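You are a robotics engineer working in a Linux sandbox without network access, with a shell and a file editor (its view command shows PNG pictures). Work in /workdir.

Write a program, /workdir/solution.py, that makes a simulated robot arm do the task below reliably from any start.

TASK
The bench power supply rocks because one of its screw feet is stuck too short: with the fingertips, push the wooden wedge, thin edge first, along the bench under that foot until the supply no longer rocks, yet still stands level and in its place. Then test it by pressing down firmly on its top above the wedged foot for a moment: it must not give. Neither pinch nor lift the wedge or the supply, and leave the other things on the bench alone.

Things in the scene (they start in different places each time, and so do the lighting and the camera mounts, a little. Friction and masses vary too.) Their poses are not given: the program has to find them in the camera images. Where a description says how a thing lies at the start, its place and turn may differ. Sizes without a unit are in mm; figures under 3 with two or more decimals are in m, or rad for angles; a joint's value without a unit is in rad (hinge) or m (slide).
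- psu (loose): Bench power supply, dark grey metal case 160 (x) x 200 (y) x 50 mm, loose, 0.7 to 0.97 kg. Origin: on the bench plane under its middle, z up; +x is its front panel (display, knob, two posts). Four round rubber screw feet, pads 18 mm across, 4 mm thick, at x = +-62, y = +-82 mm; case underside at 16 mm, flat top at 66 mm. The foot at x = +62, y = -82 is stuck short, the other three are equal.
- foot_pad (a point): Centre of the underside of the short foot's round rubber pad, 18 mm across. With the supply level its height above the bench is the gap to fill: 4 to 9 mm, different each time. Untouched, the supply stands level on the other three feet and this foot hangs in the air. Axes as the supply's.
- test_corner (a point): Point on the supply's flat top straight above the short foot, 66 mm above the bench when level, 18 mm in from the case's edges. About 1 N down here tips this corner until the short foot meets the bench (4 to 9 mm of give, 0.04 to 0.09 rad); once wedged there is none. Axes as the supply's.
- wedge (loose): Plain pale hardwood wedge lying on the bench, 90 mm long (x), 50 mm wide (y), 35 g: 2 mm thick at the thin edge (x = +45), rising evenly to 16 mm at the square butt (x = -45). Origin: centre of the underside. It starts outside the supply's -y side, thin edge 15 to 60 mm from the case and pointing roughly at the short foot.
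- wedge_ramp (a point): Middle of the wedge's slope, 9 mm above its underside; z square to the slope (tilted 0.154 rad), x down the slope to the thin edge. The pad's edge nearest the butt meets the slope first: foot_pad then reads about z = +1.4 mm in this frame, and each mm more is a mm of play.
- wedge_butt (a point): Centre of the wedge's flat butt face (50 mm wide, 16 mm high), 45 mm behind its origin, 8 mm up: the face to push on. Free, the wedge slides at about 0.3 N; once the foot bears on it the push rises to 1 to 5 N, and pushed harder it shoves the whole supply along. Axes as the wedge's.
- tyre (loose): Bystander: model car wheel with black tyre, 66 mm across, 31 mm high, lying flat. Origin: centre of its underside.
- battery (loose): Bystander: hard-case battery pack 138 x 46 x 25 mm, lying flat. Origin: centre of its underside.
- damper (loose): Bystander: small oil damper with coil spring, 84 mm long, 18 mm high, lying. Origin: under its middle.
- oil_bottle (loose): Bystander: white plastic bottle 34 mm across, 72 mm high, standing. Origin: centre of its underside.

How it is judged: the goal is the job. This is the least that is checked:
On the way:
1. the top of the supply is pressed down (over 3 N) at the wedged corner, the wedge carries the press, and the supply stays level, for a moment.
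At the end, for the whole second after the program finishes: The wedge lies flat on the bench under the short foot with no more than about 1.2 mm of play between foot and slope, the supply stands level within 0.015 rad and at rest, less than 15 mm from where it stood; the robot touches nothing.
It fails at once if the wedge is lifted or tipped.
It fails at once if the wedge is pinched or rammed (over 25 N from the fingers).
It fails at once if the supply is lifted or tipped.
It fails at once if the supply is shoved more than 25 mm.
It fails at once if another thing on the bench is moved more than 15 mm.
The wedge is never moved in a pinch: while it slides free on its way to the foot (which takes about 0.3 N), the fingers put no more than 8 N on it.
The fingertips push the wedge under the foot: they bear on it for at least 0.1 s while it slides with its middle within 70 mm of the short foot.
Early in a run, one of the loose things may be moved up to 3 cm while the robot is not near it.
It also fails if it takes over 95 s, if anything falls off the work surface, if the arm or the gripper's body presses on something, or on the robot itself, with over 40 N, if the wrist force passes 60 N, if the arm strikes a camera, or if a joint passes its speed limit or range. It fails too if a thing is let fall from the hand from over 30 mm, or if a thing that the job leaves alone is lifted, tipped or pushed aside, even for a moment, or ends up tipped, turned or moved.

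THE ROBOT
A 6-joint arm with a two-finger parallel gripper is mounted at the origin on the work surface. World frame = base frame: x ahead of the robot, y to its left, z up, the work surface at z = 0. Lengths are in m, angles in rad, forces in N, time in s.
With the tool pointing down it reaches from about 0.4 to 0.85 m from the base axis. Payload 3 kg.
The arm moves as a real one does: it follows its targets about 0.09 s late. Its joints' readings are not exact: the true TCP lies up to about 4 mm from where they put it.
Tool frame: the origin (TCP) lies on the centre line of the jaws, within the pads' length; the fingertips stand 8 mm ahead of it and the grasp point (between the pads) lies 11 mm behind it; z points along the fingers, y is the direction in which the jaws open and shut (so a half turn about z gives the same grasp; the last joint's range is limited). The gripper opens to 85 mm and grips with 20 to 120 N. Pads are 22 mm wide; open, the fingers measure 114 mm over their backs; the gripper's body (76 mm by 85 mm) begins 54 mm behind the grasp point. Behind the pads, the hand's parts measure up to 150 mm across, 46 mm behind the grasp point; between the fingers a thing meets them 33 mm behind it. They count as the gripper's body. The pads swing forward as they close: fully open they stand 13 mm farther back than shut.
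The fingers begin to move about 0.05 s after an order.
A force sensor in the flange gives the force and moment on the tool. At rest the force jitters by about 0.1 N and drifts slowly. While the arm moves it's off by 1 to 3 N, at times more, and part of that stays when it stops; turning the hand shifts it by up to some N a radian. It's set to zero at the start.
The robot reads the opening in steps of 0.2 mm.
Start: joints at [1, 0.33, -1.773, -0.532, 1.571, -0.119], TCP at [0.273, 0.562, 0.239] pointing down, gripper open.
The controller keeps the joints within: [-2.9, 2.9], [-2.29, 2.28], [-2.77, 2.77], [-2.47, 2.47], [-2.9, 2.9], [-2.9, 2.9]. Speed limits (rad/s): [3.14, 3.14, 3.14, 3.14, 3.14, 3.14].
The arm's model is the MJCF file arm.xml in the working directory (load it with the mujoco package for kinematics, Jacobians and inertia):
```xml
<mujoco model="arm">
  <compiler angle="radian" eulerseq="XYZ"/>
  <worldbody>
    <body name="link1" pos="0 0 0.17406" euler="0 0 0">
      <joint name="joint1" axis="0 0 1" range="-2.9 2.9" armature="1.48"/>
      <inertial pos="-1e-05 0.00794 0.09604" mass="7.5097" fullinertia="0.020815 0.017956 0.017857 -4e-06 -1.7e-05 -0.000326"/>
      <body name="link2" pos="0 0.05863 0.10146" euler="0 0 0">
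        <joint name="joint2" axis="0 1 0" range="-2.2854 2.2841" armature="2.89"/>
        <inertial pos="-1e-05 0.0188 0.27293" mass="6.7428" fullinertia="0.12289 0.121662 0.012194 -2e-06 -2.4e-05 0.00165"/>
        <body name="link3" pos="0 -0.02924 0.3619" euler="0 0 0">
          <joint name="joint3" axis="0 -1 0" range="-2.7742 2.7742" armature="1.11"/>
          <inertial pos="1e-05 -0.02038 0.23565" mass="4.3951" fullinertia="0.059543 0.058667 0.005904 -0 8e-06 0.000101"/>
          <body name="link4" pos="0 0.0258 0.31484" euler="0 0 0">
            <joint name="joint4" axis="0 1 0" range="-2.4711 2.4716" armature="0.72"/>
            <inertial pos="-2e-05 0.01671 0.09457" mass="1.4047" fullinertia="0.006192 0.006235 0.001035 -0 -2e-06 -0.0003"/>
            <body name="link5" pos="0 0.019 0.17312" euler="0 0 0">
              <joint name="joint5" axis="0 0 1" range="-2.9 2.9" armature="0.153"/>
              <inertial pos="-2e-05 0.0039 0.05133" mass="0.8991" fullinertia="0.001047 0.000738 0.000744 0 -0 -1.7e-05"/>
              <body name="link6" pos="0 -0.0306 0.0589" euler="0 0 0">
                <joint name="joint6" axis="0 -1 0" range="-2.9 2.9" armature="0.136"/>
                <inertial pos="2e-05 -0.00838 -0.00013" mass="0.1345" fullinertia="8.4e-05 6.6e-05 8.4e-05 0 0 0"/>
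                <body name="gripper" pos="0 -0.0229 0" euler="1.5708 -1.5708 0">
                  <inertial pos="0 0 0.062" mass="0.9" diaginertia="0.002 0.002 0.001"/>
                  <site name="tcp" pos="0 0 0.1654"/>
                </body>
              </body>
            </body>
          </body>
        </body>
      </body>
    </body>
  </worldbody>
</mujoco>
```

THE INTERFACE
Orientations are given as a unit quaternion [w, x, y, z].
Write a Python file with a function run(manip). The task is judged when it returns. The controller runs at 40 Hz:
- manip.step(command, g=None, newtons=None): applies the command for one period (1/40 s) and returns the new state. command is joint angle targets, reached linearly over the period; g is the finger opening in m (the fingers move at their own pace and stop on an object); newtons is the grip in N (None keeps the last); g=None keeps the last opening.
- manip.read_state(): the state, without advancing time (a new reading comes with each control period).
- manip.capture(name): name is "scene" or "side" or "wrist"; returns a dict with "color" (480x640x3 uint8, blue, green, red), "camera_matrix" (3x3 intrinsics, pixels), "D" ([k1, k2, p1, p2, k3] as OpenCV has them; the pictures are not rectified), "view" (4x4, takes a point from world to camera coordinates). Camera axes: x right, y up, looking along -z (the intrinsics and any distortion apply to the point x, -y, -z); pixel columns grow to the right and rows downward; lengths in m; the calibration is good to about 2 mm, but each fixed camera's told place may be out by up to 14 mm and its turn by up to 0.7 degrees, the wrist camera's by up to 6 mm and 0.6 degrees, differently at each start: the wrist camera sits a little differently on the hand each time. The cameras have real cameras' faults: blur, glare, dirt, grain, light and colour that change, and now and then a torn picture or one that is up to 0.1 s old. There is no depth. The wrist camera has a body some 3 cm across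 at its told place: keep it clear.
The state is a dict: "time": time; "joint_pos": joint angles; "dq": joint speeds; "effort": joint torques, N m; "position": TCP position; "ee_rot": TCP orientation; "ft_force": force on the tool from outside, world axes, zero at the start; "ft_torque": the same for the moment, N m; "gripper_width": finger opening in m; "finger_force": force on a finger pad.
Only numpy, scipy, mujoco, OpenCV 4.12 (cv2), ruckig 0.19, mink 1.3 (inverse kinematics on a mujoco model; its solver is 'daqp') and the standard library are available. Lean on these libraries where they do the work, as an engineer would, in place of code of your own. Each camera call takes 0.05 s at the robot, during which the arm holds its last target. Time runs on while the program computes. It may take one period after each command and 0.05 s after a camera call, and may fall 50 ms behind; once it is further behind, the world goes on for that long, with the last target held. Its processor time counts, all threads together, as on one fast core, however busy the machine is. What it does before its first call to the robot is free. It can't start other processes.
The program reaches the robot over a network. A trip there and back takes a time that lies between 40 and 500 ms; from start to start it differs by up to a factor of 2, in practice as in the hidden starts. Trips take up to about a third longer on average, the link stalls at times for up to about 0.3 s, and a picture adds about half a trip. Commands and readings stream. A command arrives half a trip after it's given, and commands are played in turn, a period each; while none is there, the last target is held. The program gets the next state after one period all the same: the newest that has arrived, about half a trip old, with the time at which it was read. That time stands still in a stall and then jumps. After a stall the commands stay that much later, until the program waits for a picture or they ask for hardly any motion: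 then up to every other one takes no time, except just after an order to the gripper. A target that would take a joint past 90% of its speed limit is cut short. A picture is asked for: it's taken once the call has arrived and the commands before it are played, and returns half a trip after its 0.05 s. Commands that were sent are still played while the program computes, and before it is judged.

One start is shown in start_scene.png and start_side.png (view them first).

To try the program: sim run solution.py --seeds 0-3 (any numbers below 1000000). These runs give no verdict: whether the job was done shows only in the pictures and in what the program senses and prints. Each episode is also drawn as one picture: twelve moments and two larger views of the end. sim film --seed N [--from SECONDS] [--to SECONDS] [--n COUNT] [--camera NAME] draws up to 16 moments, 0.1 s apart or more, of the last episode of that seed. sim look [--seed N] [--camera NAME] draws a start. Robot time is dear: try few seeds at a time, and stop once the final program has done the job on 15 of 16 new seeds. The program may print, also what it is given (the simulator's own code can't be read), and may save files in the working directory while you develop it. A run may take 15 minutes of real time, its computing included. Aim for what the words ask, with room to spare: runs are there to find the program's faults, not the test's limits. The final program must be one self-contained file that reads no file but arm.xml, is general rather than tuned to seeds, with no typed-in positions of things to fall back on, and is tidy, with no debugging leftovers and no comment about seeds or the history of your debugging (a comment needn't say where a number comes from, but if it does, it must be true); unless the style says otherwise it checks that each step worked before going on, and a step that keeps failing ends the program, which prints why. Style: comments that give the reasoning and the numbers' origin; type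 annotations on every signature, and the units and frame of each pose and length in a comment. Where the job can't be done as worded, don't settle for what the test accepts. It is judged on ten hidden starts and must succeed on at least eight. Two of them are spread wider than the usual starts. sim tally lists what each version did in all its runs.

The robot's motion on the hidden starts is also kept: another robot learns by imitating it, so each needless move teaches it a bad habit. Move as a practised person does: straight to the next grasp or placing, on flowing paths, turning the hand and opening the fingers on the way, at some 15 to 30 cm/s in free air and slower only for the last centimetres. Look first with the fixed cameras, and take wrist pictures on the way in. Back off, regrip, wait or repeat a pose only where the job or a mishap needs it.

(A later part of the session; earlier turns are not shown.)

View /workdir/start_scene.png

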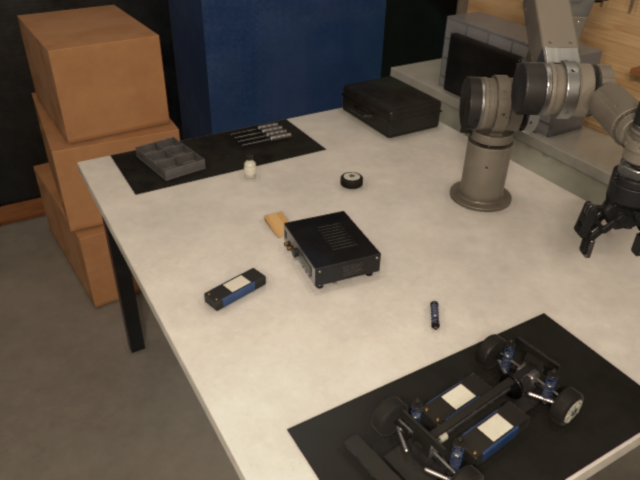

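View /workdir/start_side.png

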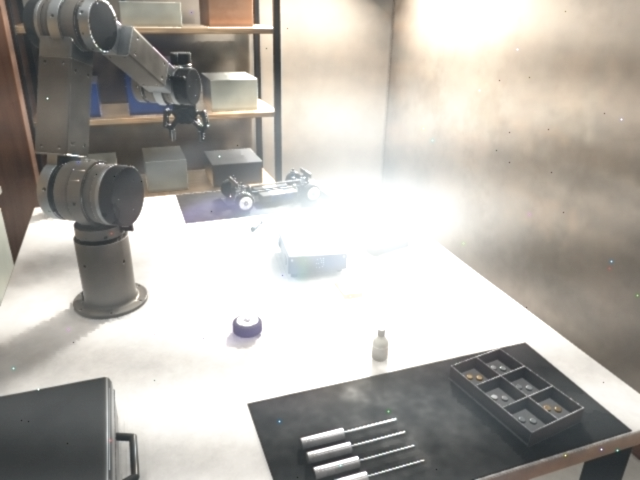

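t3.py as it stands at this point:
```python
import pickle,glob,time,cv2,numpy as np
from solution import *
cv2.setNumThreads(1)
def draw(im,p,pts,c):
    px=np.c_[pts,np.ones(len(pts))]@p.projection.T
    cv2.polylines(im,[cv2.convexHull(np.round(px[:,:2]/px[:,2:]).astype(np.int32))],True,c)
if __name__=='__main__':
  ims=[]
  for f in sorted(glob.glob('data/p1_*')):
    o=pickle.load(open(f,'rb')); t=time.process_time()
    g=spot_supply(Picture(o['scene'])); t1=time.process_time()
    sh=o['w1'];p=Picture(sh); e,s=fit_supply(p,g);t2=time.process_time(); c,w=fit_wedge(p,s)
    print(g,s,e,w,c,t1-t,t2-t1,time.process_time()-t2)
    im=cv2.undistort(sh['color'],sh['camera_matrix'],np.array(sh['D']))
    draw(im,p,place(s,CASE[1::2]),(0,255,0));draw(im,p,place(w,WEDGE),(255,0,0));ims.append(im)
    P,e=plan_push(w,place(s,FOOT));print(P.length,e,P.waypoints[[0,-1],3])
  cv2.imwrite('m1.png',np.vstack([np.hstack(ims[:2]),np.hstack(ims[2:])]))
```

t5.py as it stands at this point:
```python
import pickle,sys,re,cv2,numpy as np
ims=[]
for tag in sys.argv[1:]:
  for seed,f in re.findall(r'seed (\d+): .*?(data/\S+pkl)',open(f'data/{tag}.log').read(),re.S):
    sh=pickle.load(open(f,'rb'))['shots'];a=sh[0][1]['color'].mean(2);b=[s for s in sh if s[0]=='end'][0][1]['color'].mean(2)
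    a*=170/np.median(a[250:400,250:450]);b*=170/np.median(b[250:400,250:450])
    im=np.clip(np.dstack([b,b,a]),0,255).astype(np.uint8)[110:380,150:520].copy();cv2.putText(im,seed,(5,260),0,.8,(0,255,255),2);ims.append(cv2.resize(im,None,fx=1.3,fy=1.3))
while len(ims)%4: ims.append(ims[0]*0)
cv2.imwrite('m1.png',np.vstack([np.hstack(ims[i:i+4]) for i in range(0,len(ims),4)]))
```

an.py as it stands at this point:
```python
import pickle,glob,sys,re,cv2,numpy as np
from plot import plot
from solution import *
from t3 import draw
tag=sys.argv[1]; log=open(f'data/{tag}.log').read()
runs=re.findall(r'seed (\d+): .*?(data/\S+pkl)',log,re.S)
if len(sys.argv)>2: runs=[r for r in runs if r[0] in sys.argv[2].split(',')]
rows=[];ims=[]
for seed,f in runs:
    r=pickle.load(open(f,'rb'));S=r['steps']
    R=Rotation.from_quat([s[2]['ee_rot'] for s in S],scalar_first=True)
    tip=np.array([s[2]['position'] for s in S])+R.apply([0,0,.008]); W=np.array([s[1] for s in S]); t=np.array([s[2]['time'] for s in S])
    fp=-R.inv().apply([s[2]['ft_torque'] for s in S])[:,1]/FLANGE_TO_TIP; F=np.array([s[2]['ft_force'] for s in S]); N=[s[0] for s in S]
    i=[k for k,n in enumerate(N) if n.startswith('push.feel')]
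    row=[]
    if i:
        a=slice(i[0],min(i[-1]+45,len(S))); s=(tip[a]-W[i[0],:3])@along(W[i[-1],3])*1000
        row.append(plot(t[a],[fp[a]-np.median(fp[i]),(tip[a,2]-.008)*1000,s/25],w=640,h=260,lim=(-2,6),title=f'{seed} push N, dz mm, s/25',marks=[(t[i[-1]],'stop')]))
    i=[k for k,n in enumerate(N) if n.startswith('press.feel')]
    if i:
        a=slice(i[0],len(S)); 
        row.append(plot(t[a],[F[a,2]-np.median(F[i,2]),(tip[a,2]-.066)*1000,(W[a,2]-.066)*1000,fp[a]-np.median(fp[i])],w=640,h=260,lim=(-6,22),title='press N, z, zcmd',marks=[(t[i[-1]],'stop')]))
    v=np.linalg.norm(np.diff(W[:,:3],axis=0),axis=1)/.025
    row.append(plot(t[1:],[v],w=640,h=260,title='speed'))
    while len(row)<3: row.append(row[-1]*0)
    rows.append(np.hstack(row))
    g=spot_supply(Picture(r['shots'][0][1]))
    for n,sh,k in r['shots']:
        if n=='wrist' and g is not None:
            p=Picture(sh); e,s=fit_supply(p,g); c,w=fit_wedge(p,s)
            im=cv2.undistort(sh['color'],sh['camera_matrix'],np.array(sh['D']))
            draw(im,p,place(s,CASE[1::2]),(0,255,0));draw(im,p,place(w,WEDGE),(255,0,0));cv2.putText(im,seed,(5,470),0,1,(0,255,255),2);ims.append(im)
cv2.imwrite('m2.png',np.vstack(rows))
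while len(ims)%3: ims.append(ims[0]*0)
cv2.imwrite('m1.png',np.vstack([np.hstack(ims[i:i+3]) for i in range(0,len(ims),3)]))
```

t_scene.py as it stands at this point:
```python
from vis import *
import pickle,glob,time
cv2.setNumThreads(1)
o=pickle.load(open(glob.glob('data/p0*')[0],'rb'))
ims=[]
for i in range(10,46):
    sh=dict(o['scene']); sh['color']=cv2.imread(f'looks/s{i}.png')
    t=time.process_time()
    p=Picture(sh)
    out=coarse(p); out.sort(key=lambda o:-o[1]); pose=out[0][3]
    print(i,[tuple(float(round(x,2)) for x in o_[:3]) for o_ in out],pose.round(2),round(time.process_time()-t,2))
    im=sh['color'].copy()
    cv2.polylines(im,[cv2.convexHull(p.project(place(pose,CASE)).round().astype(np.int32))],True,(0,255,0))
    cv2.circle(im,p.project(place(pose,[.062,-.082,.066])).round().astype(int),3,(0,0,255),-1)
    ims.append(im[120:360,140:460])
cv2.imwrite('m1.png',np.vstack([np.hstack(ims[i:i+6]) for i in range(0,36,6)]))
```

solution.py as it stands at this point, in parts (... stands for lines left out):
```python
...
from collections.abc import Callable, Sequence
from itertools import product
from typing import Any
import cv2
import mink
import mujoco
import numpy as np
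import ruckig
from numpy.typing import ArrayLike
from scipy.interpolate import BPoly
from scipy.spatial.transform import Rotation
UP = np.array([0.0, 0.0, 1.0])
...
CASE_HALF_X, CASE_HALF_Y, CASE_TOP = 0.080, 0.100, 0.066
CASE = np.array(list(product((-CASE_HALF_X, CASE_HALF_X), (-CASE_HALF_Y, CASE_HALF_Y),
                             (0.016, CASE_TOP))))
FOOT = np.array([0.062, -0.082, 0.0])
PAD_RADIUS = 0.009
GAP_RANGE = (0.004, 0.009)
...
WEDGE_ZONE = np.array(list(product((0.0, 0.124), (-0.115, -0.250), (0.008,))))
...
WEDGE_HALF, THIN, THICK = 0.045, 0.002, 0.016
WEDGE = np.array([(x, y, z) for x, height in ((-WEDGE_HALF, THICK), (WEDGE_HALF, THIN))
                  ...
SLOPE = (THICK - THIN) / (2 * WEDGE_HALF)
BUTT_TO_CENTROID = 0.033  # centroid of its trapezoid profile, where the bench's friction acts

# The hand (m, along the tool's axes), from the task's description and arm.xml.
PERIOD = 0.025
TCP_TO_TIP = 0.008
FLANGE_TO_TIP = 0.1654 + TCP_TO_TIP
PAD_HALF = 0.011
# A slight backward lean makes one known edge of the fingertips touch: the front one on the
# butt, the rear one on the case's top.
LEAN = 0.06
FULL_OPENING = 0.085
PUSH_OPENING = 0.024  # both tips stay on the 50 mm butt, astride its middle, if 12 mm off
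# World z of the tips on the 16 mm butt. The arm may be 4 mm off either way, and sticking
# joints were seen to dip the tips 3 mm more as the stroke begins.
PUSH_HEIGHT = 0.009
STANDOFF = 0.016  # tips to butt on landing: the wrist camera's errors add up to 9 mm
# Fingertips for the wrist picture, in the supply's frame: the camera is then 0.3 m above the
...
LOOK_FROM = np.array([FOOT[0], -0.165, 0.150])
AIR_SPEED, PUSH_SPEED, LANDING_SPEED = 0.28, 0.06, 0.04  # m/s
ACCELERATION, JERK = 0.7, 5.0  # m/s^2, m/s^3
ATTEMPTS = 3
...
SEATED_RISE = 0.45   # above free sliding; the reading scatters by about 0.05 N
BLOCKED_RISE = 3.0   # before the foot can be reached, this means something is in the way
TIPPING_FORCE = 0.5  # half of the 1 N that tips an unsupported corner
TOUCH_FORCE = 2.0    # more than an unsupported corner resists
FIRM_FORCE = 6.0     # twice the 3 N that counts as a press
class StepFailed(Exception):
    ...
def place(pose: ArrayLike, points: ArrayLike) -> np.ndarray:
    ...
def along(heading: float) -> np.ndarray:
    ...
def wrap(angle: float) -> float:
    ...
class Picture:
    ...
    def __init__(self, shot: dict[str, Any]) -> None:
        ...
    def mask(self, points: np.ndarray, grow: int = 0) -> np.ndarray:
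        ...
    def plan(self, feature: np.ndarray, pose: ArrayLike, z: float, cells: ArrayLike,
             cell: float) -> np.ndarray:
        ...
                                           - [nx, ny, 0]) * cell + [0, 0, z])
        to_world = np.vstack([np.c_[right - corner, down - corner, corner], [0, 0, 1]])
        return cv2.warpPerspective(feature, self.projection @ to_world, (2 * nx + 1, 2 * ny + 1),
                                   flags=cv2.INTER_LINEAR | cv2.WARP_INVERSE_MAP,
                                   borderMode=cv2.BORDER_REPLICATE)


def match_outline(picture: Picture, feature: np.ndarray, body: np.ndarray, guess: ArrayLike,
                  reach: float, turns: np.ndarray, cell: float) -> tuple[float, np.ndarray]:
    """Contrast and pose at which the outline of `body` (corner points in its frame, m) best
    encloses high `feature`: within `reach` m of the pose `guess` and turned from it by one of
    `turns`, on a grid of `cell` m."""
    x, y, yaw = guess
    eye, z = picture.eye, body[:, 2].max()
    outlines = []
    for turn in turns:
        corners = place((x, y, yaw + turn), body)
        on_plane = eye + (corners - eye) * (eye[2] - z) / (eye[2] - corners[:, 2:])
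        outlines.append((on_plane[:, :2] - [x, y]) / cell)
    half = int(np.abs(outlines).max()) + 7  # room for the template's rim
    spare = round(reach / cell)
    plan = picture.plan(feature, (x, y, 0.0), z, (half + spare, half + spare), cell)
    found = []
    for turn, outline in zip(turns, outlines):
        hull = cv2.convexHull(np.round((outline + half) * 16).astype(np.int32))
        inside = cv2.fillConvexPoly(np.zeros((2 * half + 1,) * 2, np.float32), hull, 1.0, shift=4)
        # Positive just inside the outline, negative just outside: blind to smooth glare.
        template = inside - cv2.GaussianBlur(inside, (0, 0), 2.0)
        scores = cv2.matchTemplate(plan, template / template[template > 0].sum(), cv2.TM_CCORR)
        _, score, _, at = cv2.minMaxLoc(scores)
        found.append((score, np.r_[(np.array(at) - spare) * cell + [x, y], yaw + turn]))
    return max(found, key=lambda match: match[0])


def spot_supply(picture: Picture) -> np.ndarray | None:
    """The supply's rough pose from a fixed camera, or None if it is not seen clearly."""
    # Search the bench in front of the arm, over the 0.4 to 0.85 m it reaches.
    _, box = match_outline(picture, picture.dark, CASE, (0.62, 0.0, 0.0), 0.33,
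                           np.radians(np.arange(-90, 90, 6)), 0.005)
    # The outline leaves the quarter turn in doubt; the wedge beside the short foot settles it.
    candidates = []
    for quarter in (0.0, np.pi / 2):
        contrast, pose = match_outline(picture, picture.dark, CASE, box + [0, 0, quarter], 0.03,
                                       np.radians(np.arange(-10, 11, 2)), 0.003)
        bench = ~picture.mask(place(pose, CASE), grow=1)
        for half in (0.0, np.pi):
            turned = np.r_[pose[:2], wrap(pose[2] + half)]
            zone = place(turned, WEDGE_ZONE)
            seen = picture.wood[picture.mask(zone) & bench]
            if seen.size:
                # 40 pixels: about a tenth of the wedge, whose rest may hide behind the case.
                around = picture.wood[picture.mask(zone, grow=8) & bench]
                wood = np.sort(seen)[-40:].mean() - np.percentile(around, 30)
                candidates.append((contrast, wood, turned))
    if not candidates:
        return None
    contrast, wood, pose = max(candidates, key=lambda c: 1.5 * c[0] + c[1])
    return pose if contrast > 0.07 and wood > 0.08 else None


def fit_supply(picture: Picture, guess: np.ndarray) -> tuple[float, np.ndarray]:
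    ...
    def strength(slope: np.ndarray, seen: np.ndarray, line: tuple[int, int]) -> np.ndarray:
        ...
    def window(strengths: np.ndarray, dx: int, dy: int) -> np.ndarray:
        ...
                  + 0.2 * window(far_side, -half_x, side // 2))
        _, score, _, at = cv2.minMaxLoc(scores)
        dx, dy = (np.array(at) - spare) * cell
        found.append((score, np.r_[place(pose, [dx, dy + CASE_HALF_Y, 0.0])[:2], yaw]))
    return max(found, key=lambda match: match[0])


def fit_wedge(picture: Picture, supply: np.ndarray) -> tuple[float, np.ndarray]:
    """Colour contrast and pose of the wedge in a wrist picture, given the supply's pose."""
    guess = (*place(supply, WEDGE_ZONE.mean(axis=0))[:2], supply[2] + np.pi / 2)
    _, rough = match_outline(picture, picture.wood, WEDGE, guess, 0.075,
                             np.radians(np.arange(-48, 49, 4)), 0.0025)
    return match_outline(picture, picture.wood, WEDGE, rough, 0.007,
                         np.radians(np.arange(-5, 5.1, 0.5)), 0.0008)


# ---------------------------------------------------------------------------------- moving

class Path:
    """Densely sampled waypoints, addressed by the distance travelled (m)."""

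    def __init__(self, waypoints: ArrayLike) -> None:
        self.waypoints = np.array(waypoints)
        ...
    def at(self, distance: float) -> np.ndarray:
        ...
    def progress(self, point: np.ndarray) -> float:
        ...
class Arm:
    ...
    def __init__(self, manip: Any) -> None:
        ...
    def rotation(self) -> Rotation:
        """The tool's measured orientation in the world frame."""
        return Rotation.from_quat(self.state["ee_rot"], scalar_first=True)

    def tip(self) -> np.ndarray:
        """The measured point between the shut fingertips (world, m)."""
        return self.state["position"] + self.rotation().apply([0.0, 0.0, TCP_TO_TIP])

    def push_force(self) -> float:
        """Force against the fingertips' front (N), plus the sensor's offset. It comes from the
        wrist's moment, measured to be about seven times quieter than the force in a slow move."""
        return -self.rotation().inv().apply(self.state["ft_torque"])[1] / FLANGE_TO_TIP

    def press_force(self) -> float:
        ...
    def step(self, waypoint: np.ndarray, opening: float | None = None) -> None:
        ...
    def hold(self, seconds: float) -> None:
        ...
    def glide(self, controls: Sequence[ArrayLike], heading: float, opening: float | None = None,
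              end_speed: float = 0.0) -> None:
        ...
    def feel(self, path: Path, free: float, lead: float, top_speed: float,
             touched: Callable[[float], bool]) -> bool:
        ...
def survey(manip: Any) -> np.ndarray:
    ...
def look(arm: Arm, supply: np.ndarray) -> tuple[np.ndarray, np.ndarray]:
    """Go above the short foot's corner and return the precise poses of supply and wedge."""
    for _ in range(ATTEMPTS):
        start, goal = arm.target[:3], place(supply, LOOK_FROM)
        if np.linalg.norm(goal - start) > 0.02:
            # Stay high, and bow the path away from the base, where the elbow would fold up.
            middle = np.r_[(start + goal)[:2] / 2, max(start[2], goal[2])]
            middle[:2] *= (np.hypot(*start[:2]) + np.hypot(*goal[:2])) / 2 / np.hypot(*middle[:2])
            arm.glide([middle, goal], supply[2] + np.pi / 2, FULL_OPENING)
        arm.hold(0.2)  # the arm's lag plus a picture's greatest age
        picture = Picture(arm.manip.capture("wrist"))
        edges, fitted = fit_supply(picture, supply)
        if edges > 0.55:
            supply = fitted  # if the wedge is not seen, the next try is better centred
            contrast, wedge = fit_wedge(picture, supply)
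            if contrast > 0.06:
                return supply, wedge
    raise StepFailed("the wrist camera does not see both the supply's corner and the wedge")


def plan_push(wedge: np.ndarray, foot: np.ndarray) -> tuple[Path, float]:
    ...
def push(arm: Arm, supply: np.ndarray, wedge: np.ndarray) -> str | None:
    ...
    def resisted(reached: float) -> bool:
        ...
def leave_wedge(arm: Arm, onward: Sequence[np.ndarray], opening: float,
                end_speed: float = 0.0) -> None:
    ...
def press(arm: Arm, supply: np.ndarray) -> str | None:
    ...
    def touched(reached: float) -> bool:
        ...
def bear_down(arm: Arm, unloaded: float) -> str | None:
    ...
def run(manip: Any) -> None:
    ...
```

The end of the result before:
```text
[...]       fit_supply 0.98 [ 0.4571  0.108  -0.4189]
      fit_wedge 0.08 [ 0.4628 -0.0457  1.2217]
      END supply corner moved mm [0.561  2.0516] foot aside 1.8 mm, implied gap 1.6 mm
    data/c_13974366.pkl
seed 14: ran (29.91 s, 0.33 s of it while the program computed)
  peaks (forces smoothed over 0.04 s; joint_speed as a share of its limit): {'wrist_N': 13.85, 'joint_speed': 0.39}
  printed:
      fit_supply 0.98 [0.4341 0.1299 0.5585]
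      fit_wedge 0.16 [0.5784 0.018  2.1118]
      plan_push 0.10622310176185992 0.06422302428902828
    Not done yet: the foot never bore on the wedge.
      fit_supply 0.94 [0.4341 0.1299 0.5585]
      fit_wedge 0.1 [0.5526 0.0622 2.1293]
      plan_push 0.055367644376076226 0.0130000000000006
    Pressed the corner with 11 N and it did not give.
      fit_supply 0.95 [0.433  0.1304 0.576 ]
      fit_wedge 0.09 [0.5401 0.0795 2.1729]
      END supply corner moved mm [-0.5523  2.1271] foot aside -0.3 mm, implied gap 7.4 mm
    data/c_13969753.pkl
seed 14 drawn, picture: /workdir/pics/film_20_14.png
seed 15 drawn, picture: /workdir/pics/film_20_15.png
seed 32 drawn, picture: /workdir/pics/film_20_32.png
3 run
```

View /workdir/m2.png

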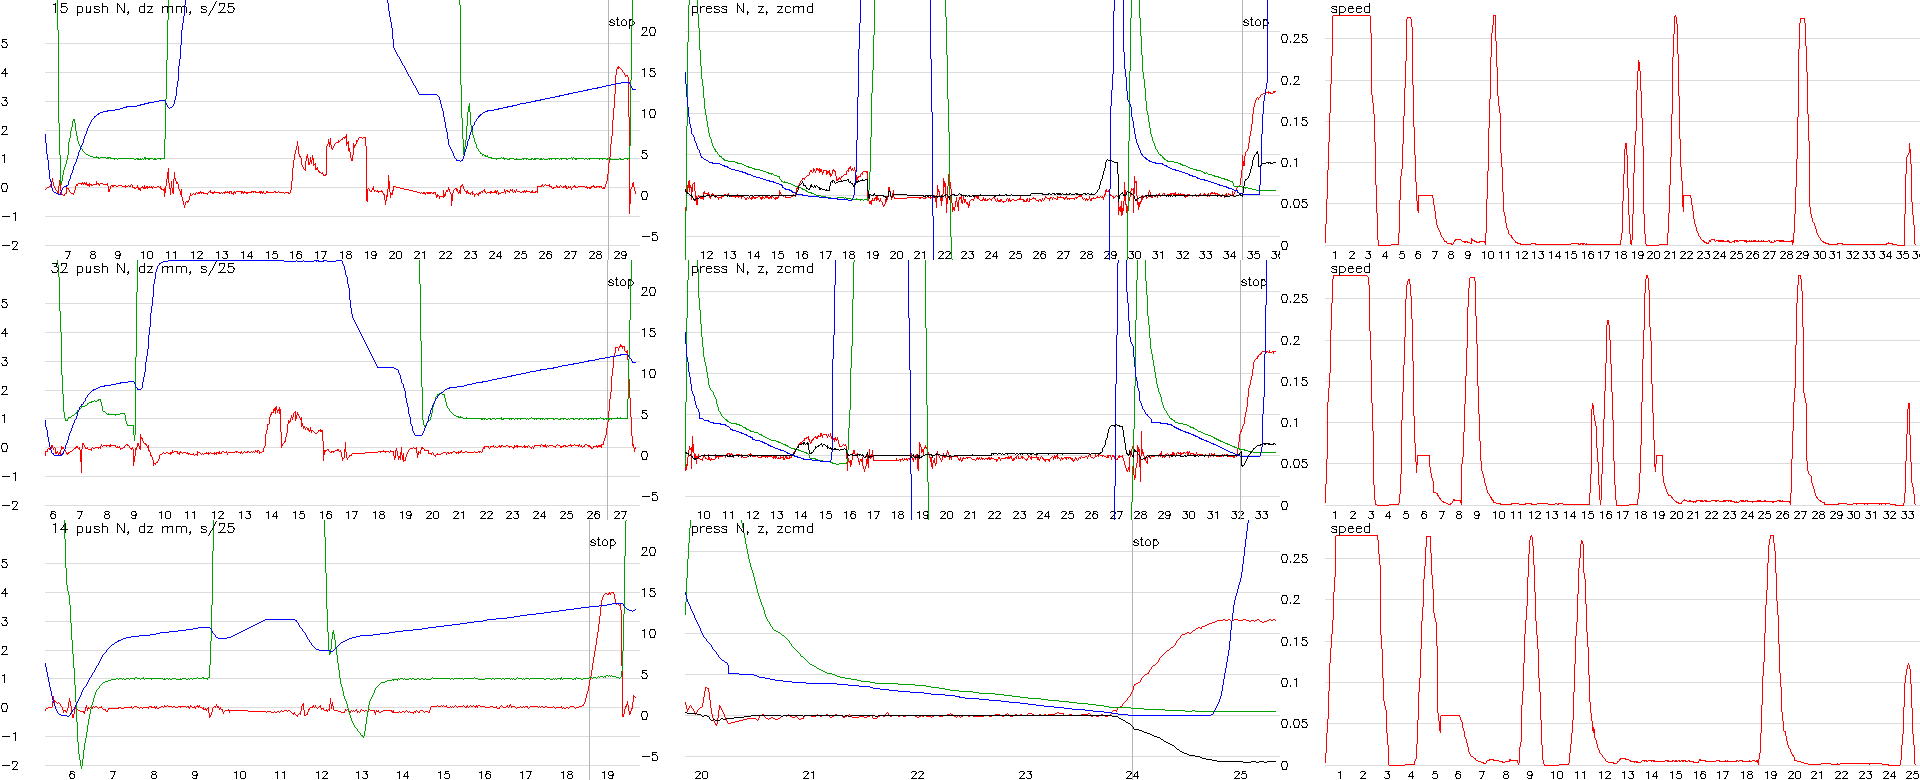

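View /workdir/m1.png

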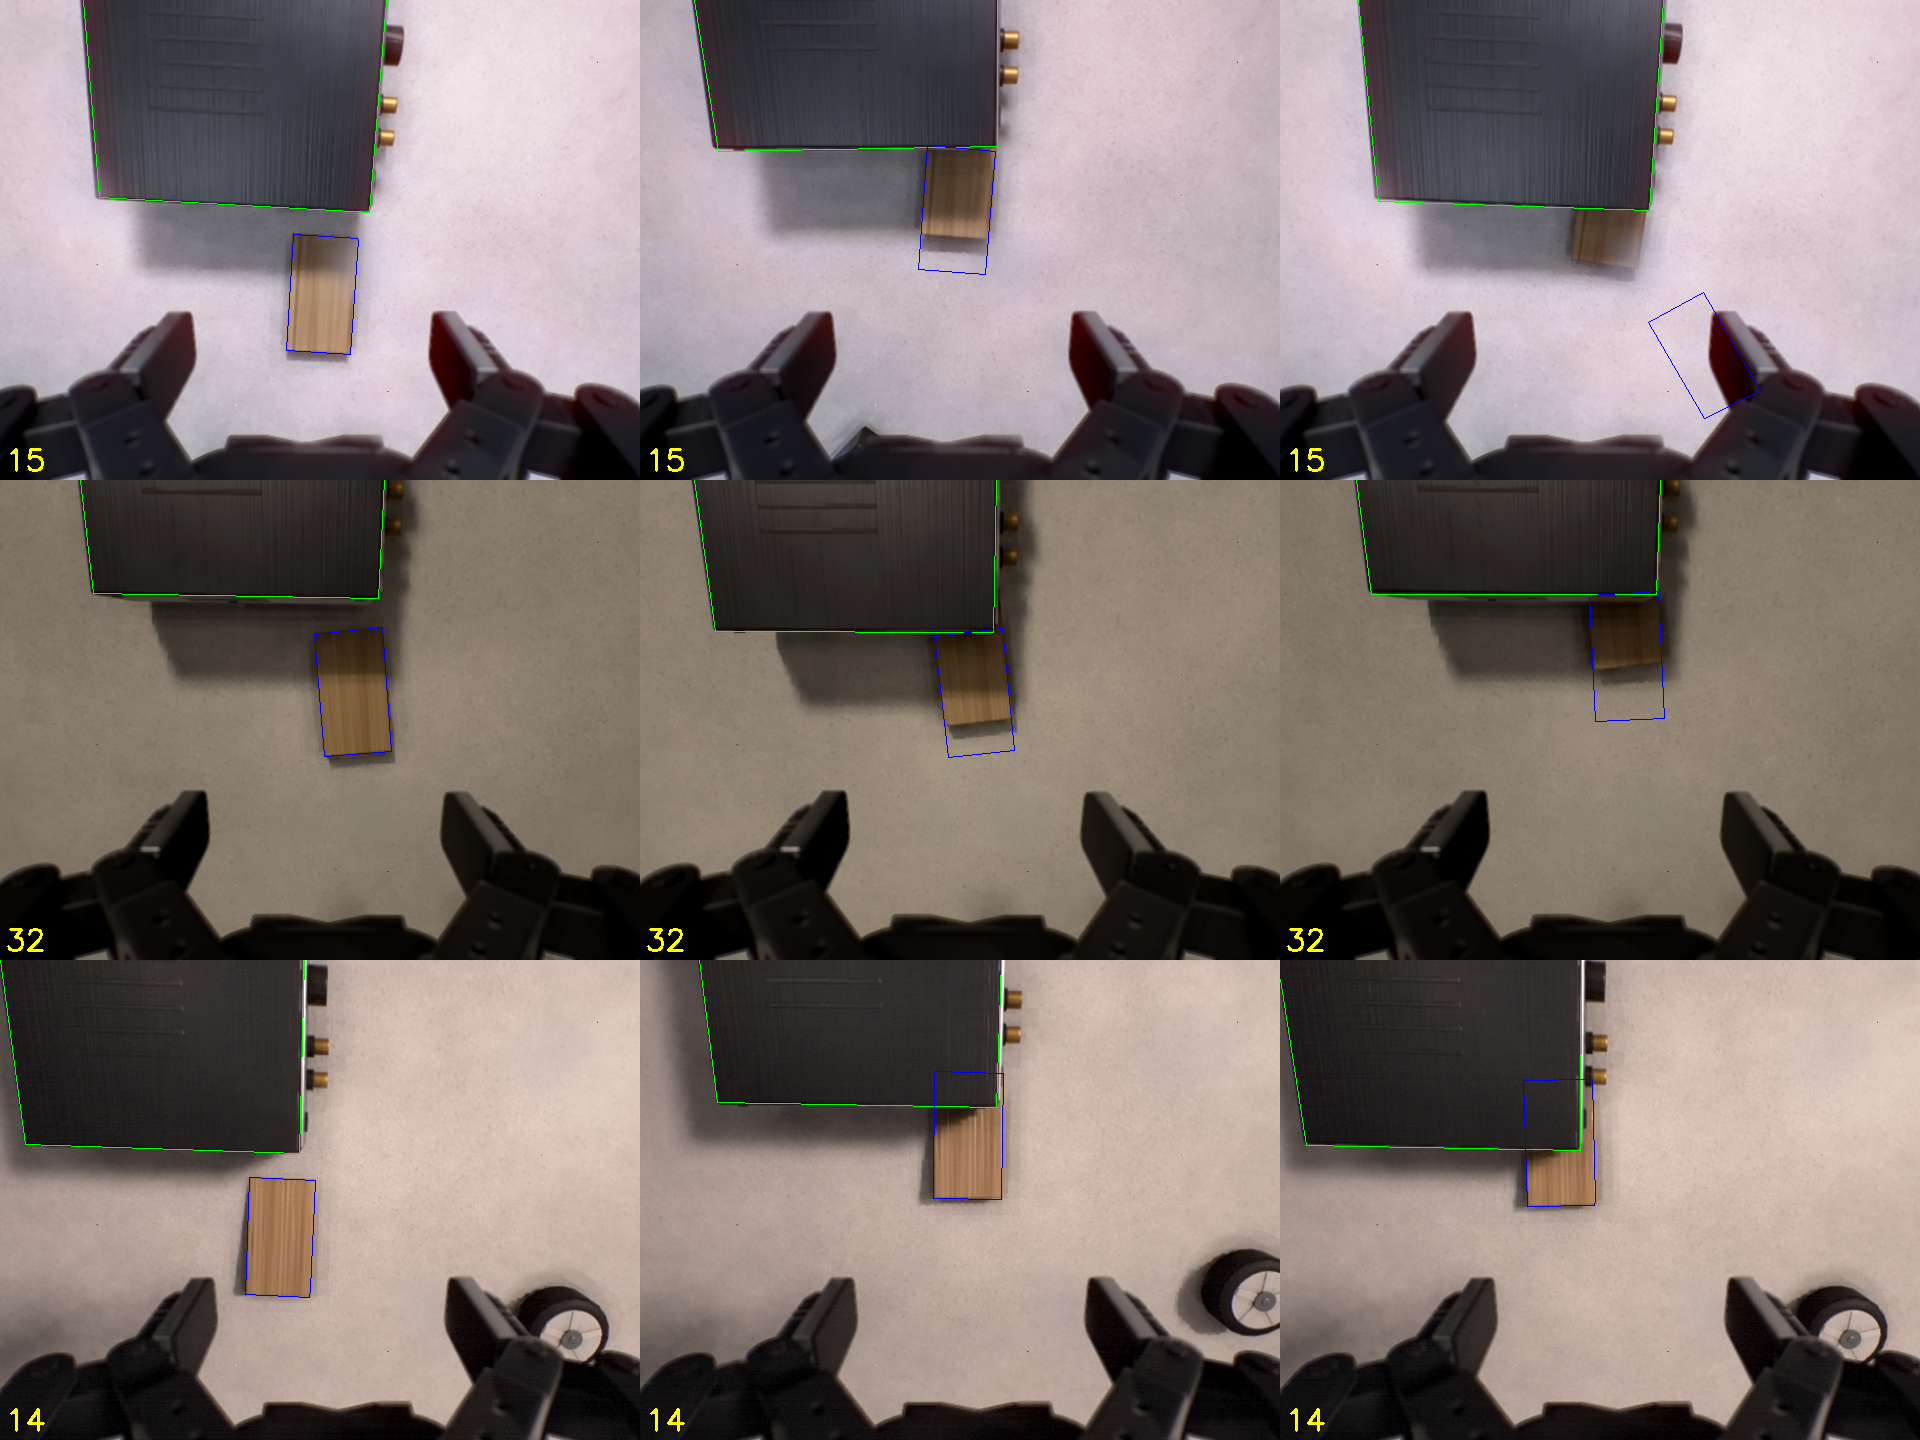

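```bash
cd /workdir; python - <<'E'
s=open('solution.py').read()
def rep(a,b):
    global s
    assert s.count(a)==1,a
    s=s.replace(a,b)
a=s.index("def match_outline");b=s.index("def spot_supply")
s=s[:a]+'''def match_outline(picture: Picture, feature: np.ndarray, body: np.ndarray, guess: ArrayLike,
                  reach: float, turns: np.ndarray, cell: float,
                  hidden: np.ndarray | None = None) -> tuple[float, np.ndarray]:
    """Contrast and pose at which the outline of `body` (corner points in its frame, m) best
    encloses high `feature`: within `reach` m of the pose `guess` and turned from it by one of
    `turns`, on a grid of `cell` m. Pixels marked in `hidden` count neither way."""
    x, y, yaw = guess
    eye, z = picture.eye, body[:, 2].max()
    outlines = []
    for turn in turns:
        corners = place((x, y, yaw + turn), body)
        on_plane = eye + (corners - eye) * (eye[2] - z) / (eye[2] - corners[:, 2:])
        outlines.append((on_plane[:, :2] - [x, y]) / cell)
    half = int(np.abs(outlines).max()) + 2
    spare = round(reach / cell)
    seen = np.ones_like(feature) if hidden is None else np.float32(~hidden)
    plan, seen = (picture.plan(image, (x, y, 0.0), z, (half + spare, half + spare), cell)
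                  for image in (feature, seen))

    def blur(image: np.ndarray) -> np.ndarray:
        return cv2.GaussianBlur(image, (0, 0), 2.0)

    # Without its local mean the view keeps only its edges, and smooth glare drops out.
    detail = seen * (plan - blur(plan * seen) / np.maximum(blur(seen), 1e-3))
    found = []
    for turn, outline in zip(turns, outlines):
        hull = cv2.convexHull(np.round((outline + half) * 16).astype(np.int32))
        inside = cv2.fillConvexPoly(np.zeros((2 * half + 1,) * 2, np.float32), hull, 1.0, shift=4)
        perimeter = cv2.arcLength(hull, True) / 16
        scores = cv2.matchTemplate(detail, inside / perimeter, cv2.TM_CCORR)
        _, score, _, at = cv2.minMaxLoc(scores)
        found.append((score, np.r_[(np.array(at) - spare) * cell + [x, y], yaw + turn]))
    return max(found, key=lambda match: match[0])


'''+s[b:]
a=s.index("def fit_wedge");b=s.index("# ---------------------------------------------------------------------------------- moving")
s=s[:a]+'''def fit_wedge(picture: Picture, supply: np.ndarray,
              fingers: Sequence[np.ndarray]) -> tuple[float, np.ndarray]:
    """Colour contrast and pose of the wedge in a wrist picture, given the supply's pose and
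    each finger's corner points (world, m). The case may hide the thin end, and bloom can tint
    a finger like wood, so neither is searched."""
    hidden = picture.mask(place(supply, CASE), grow=4)
    for finger in fingers:
        hidden |= picture.mask(finger, grow=15)  # the camera's 6 mm error, in pixels there
    guess = (*place(supply, WEDGE_ZONE.mean(axis=0))[:2], supply[2] + np.pi / 2)
    _, rough = match_outline(picture, picture.wood, WEDGE, guess, 0.095,
                             np.radians(np.arange(-48, 49, 4)), 0.0025, hidden)
    return match_outline(picture, picture.wood, WEDGE, rough, 0.007,
                         np.radians(np.arange(-6, 6.1, 0.5)), 0.0008, hidden)


'''+s[b:]
rep("PAD_HALF = 0.011\n",'''PAD_HALF = 0.011
# An open finger, from the TCP: its pad's tip, and the wider linkage behind it.
FINGER = np.array([*product((-PAD_HALF, PAD_HALF), (0.0425, 0.057), (-0.005,)),
                   *product((-0.020, 0.020), (0.030, 0.075), (-0.065,))])
''')
rep('''    def push_force(self)''','''    def fingers(self) -> list[np.ndarray]:
        """Corner points (world, m) of each finger when fully open."""
        return [self.state["position"] + self.rotation().apply(FINGER * [1, side, 1])
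                for side in (-1, 1)]

    def push_force(self)''')
rep("        picture = Picture(arm.manip.capture(\"wrist\"))\n","        picture = Picture(arm.manip.capture(\"wrist\"))\n        arm.state = arm.manip.read_state()\n")
rep("fit_wedge(picture, supply)\n            if","fit_wedge(picture, supply, arm.fingers())\n            if")
open('solution.py','w').write(s)
E
cat > t6.py <<'E'
import pickle,glob,re,time,cv2,numpy as np
from solution import *
from t3 import draw
from scipy.ndimage import median_filter
np.set_printoptions(precision=4,suppress=True)
def fingers(r,k,sh):
    wp=r['steps'][k-1][1]; R=Rotation.from_euler('ZYX',[wp[3],-LEAN,np.pi]); return [wp[:3]+R.apply(FINGER*[1,s,1]-[0,0,.008]) for s in(-1,1)]
if __name__=='__main__':
 ims=[]
 for tag in 'cba':
  for seed,f in re.findall(r'seed (\d+): .*?(data/\S+pkl)',open(f'data/{tag}.log').read(),re.S):
    r=pickle.load(open(f,'rb'));g=spot_supply(Picture(r['shots'][0][1]));k0=None
    for n,sh,k in r['shots']:
        if n!='wrist': continue
        k0=k0 or k; F=fingers(r,k or k0,sh);p=Picture(sh);e,s=fit_supply(p,g);c,w=fit_wedge(p,s,F)
        im=cv2.undistort(sh['color'],sh['camera_matrix'],np.array(sh['D']))
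        im2=im.copy();wd=p.wood.copy()
        from copy import copy
        q=copy(p); q.wood=cv2.inpaint(np.clip(wd*100+100,0,255).astype(np.uint8),p.mask(place(w,WEDGE),6).astype(np.uint8),3,cv2.INPAINT_TELEA).astype(np.float32)/100
        print(seed,round(e,2),round(c,3),'no wedge:',round(fit_wedge(q,s,F)[0],3),w)
        for x in F: draw(im,p,x,(0,255,255))
        draw(im,p,place(s,CASE[1::2]),(0,255,0));draw(im,p,place(w,WEDGE),(255,0,0));ims.append(cv2.resize(im,None,fx=.6,fy=.6,interpolation=cv2.INTER_AREA))
    S=r['steps'];i=[k for k,x in enumerate(S) if x[0].startswith('press.feel')]; 
    j=i[-1]; Fz=np.array([x[2]['ft_force'][2] for x in S]);z=np.array([x[2]['position'][2] for x in S]);Fz-=np.median(Fz[j-60:j-20]);m=median_filter(Fz,5)
    o=j-np.argmax(m[j::-1]<.5); pk=j+np.argmax(Fz[j:j+60]); print('   press sink mm',round((z[o]-z[pk])*1000,2),'at',Fz[pk].round(1))
 while len(ims)%5: ims.append(ims[0]*0)
 cv2.imwrite('m1.png',np.vstack([np.hstack(ims[i:i+5]) for i in range(0,len(ims),5)]))
 o=pickle.load(open(glob.glob('data/p0*')[0],'rb'))
 for i in range(10,50):
    sh=dict(o['scene']); sh['color']=cv2.imread(f'looks/s{i}.png'); print(i,spot_supply(Picture(sh)),end='; ')
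E
python t6.py
```

View /workdir/m1.png

```text
15 0.97 0.113 no wedge: 0.025 [ 0.5067 -0.1591  0.8814]
15 0.96 0.083 no wedge: 0.026 [ 0.5448 -0.1166  0.8116]
15 0.96 0.046 no wedge: 0.026 [ 0.5565 -0.1057  0.8029]
   press sink mm 0.52 at 12.5
32 0.99 0.137 no wedge: 0.023 [ 0.4548 -0.071   1.2392]
32 0.91 0.092 no wedge: 0.02 [ 0.4677 -0.0323  1.2479]
32 0.98 0.063 no wedge: 0.017 [ 0.4752 -0.009   1.2654]
   press sink mm 0.53 at 12.7
14 0.98 0.128 no wedge: 0.022 [0.5784 0.018  2.1118]
14 0.94 0.078 no wedge: 0.019 [0.5526 0.0622 2.1293]
14 0.93 0.079 no wedge: 0.026 [0.54   0.0792 2.1817]
   press sink mm 0.55 at 11.7
29 0.98 0.129 no wedge: 0.017 [ 0.4882 -0.0939  1.5097]
   press sink mm 0.52 at 12.5
32 0.99 0.137 no wedge: 0.023 [ 0.4548 -0.071   1.2392]
   press sink mm 0.57 at 13.3
14 0.98 0.128 no wedge: 0.022 [0.5784 0.018  2.1118]
   press sink mm 0.59 at 13.6
15 0.97 0.113 no wedge: 0.025 [ 0.5067 -0.1591  0.8814]
   press sink mm 0.48 at 12.8
21 0.95 0.126 no wedge: 0.01 [ 0.6052 -0.1073  1.4923]
   press sink mm 0.3 at 7.7
44 0.98 0.129 no wedge: 0.017 [ 0.582  -0.1439  1.597 ]
   press sink mm 0.45 at 8.9
2 0.97 0.122 no wedge: 0.011 [ 0.6373 -0.1001  1.6057]
   press sink mm 0.45 at 9.0
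3 0.98 0.108 no wedge: 0.014 [ 0.5779 -0.0895  1.5533]
   press sink mm 0.48 at 8.7
10 [0.465 0.155 0.   ]; 11 [ 0.53    0.055  -0.6283]; 12 [ 0.532  0.248 -0.384]; 13 [0.567  0.215  0.0349]; 14 [0.44   0.18   0.5585]; 15 [ 0.589   0.055  -0.6981]; 16 [0.554  0.174  0.2443]; 17 [0.507  0.182  0.2443]; 18 [ 0.49    0.236  -0.1396]; 19 [ 0.529   0.208  -0.1745]; 20 [0.5    0.16   0.2793]; 21 [ 0.582   0.105  -0.2094]; 22 [0.509  0.047  0.0698]; 23 [0.649  0.195  0.1047]; 24 [0.522  0.087  0.2094]; 25 [0.551  0.124  0.2094]; 26 [0.515  0.035  0.0349]; 27 [ 0.545   0.219  -0.2793]; 28 [ 0.555   0.263  -0.0698]; 29 [0.469  0.182  0.1047]; 30 [ 0.517   0.133  -0.1396]; 31 [ 0.642   0.017  -0.4189]; 32 [ 0.459  0.129 -0.384]; 33 [ 0.596   0.205  -0.2094]; 34 [0.507  0.14   0.1047]; 35 [0.557  0.042  0.3142]; 36 [ 0.527   0.191  -0.0349]; 37 [ 0.655   0.125  -0.3142]; 38 [ 0.5     0.003  -0.2793]; 39 [ 0.592  0.092 -0.384]; 40 [ 0.557   0.1    -0.4887]; 41 [0.648 0.257 0.   ]; 42 [ 0.537  0.037 -0.384]; 43 [ 0.585 -0.003  0.   ]; 44 [0.58 0.13 0.  ]; 45 [0.602  0.085  0.2094]; 46 [0.577  0.185  0.2793]; 47 [ 0.585   0.095  -0.4189]; 48 [0.522 0.072 0.   ]; 49 [0.439  0.202  0.2094];
```

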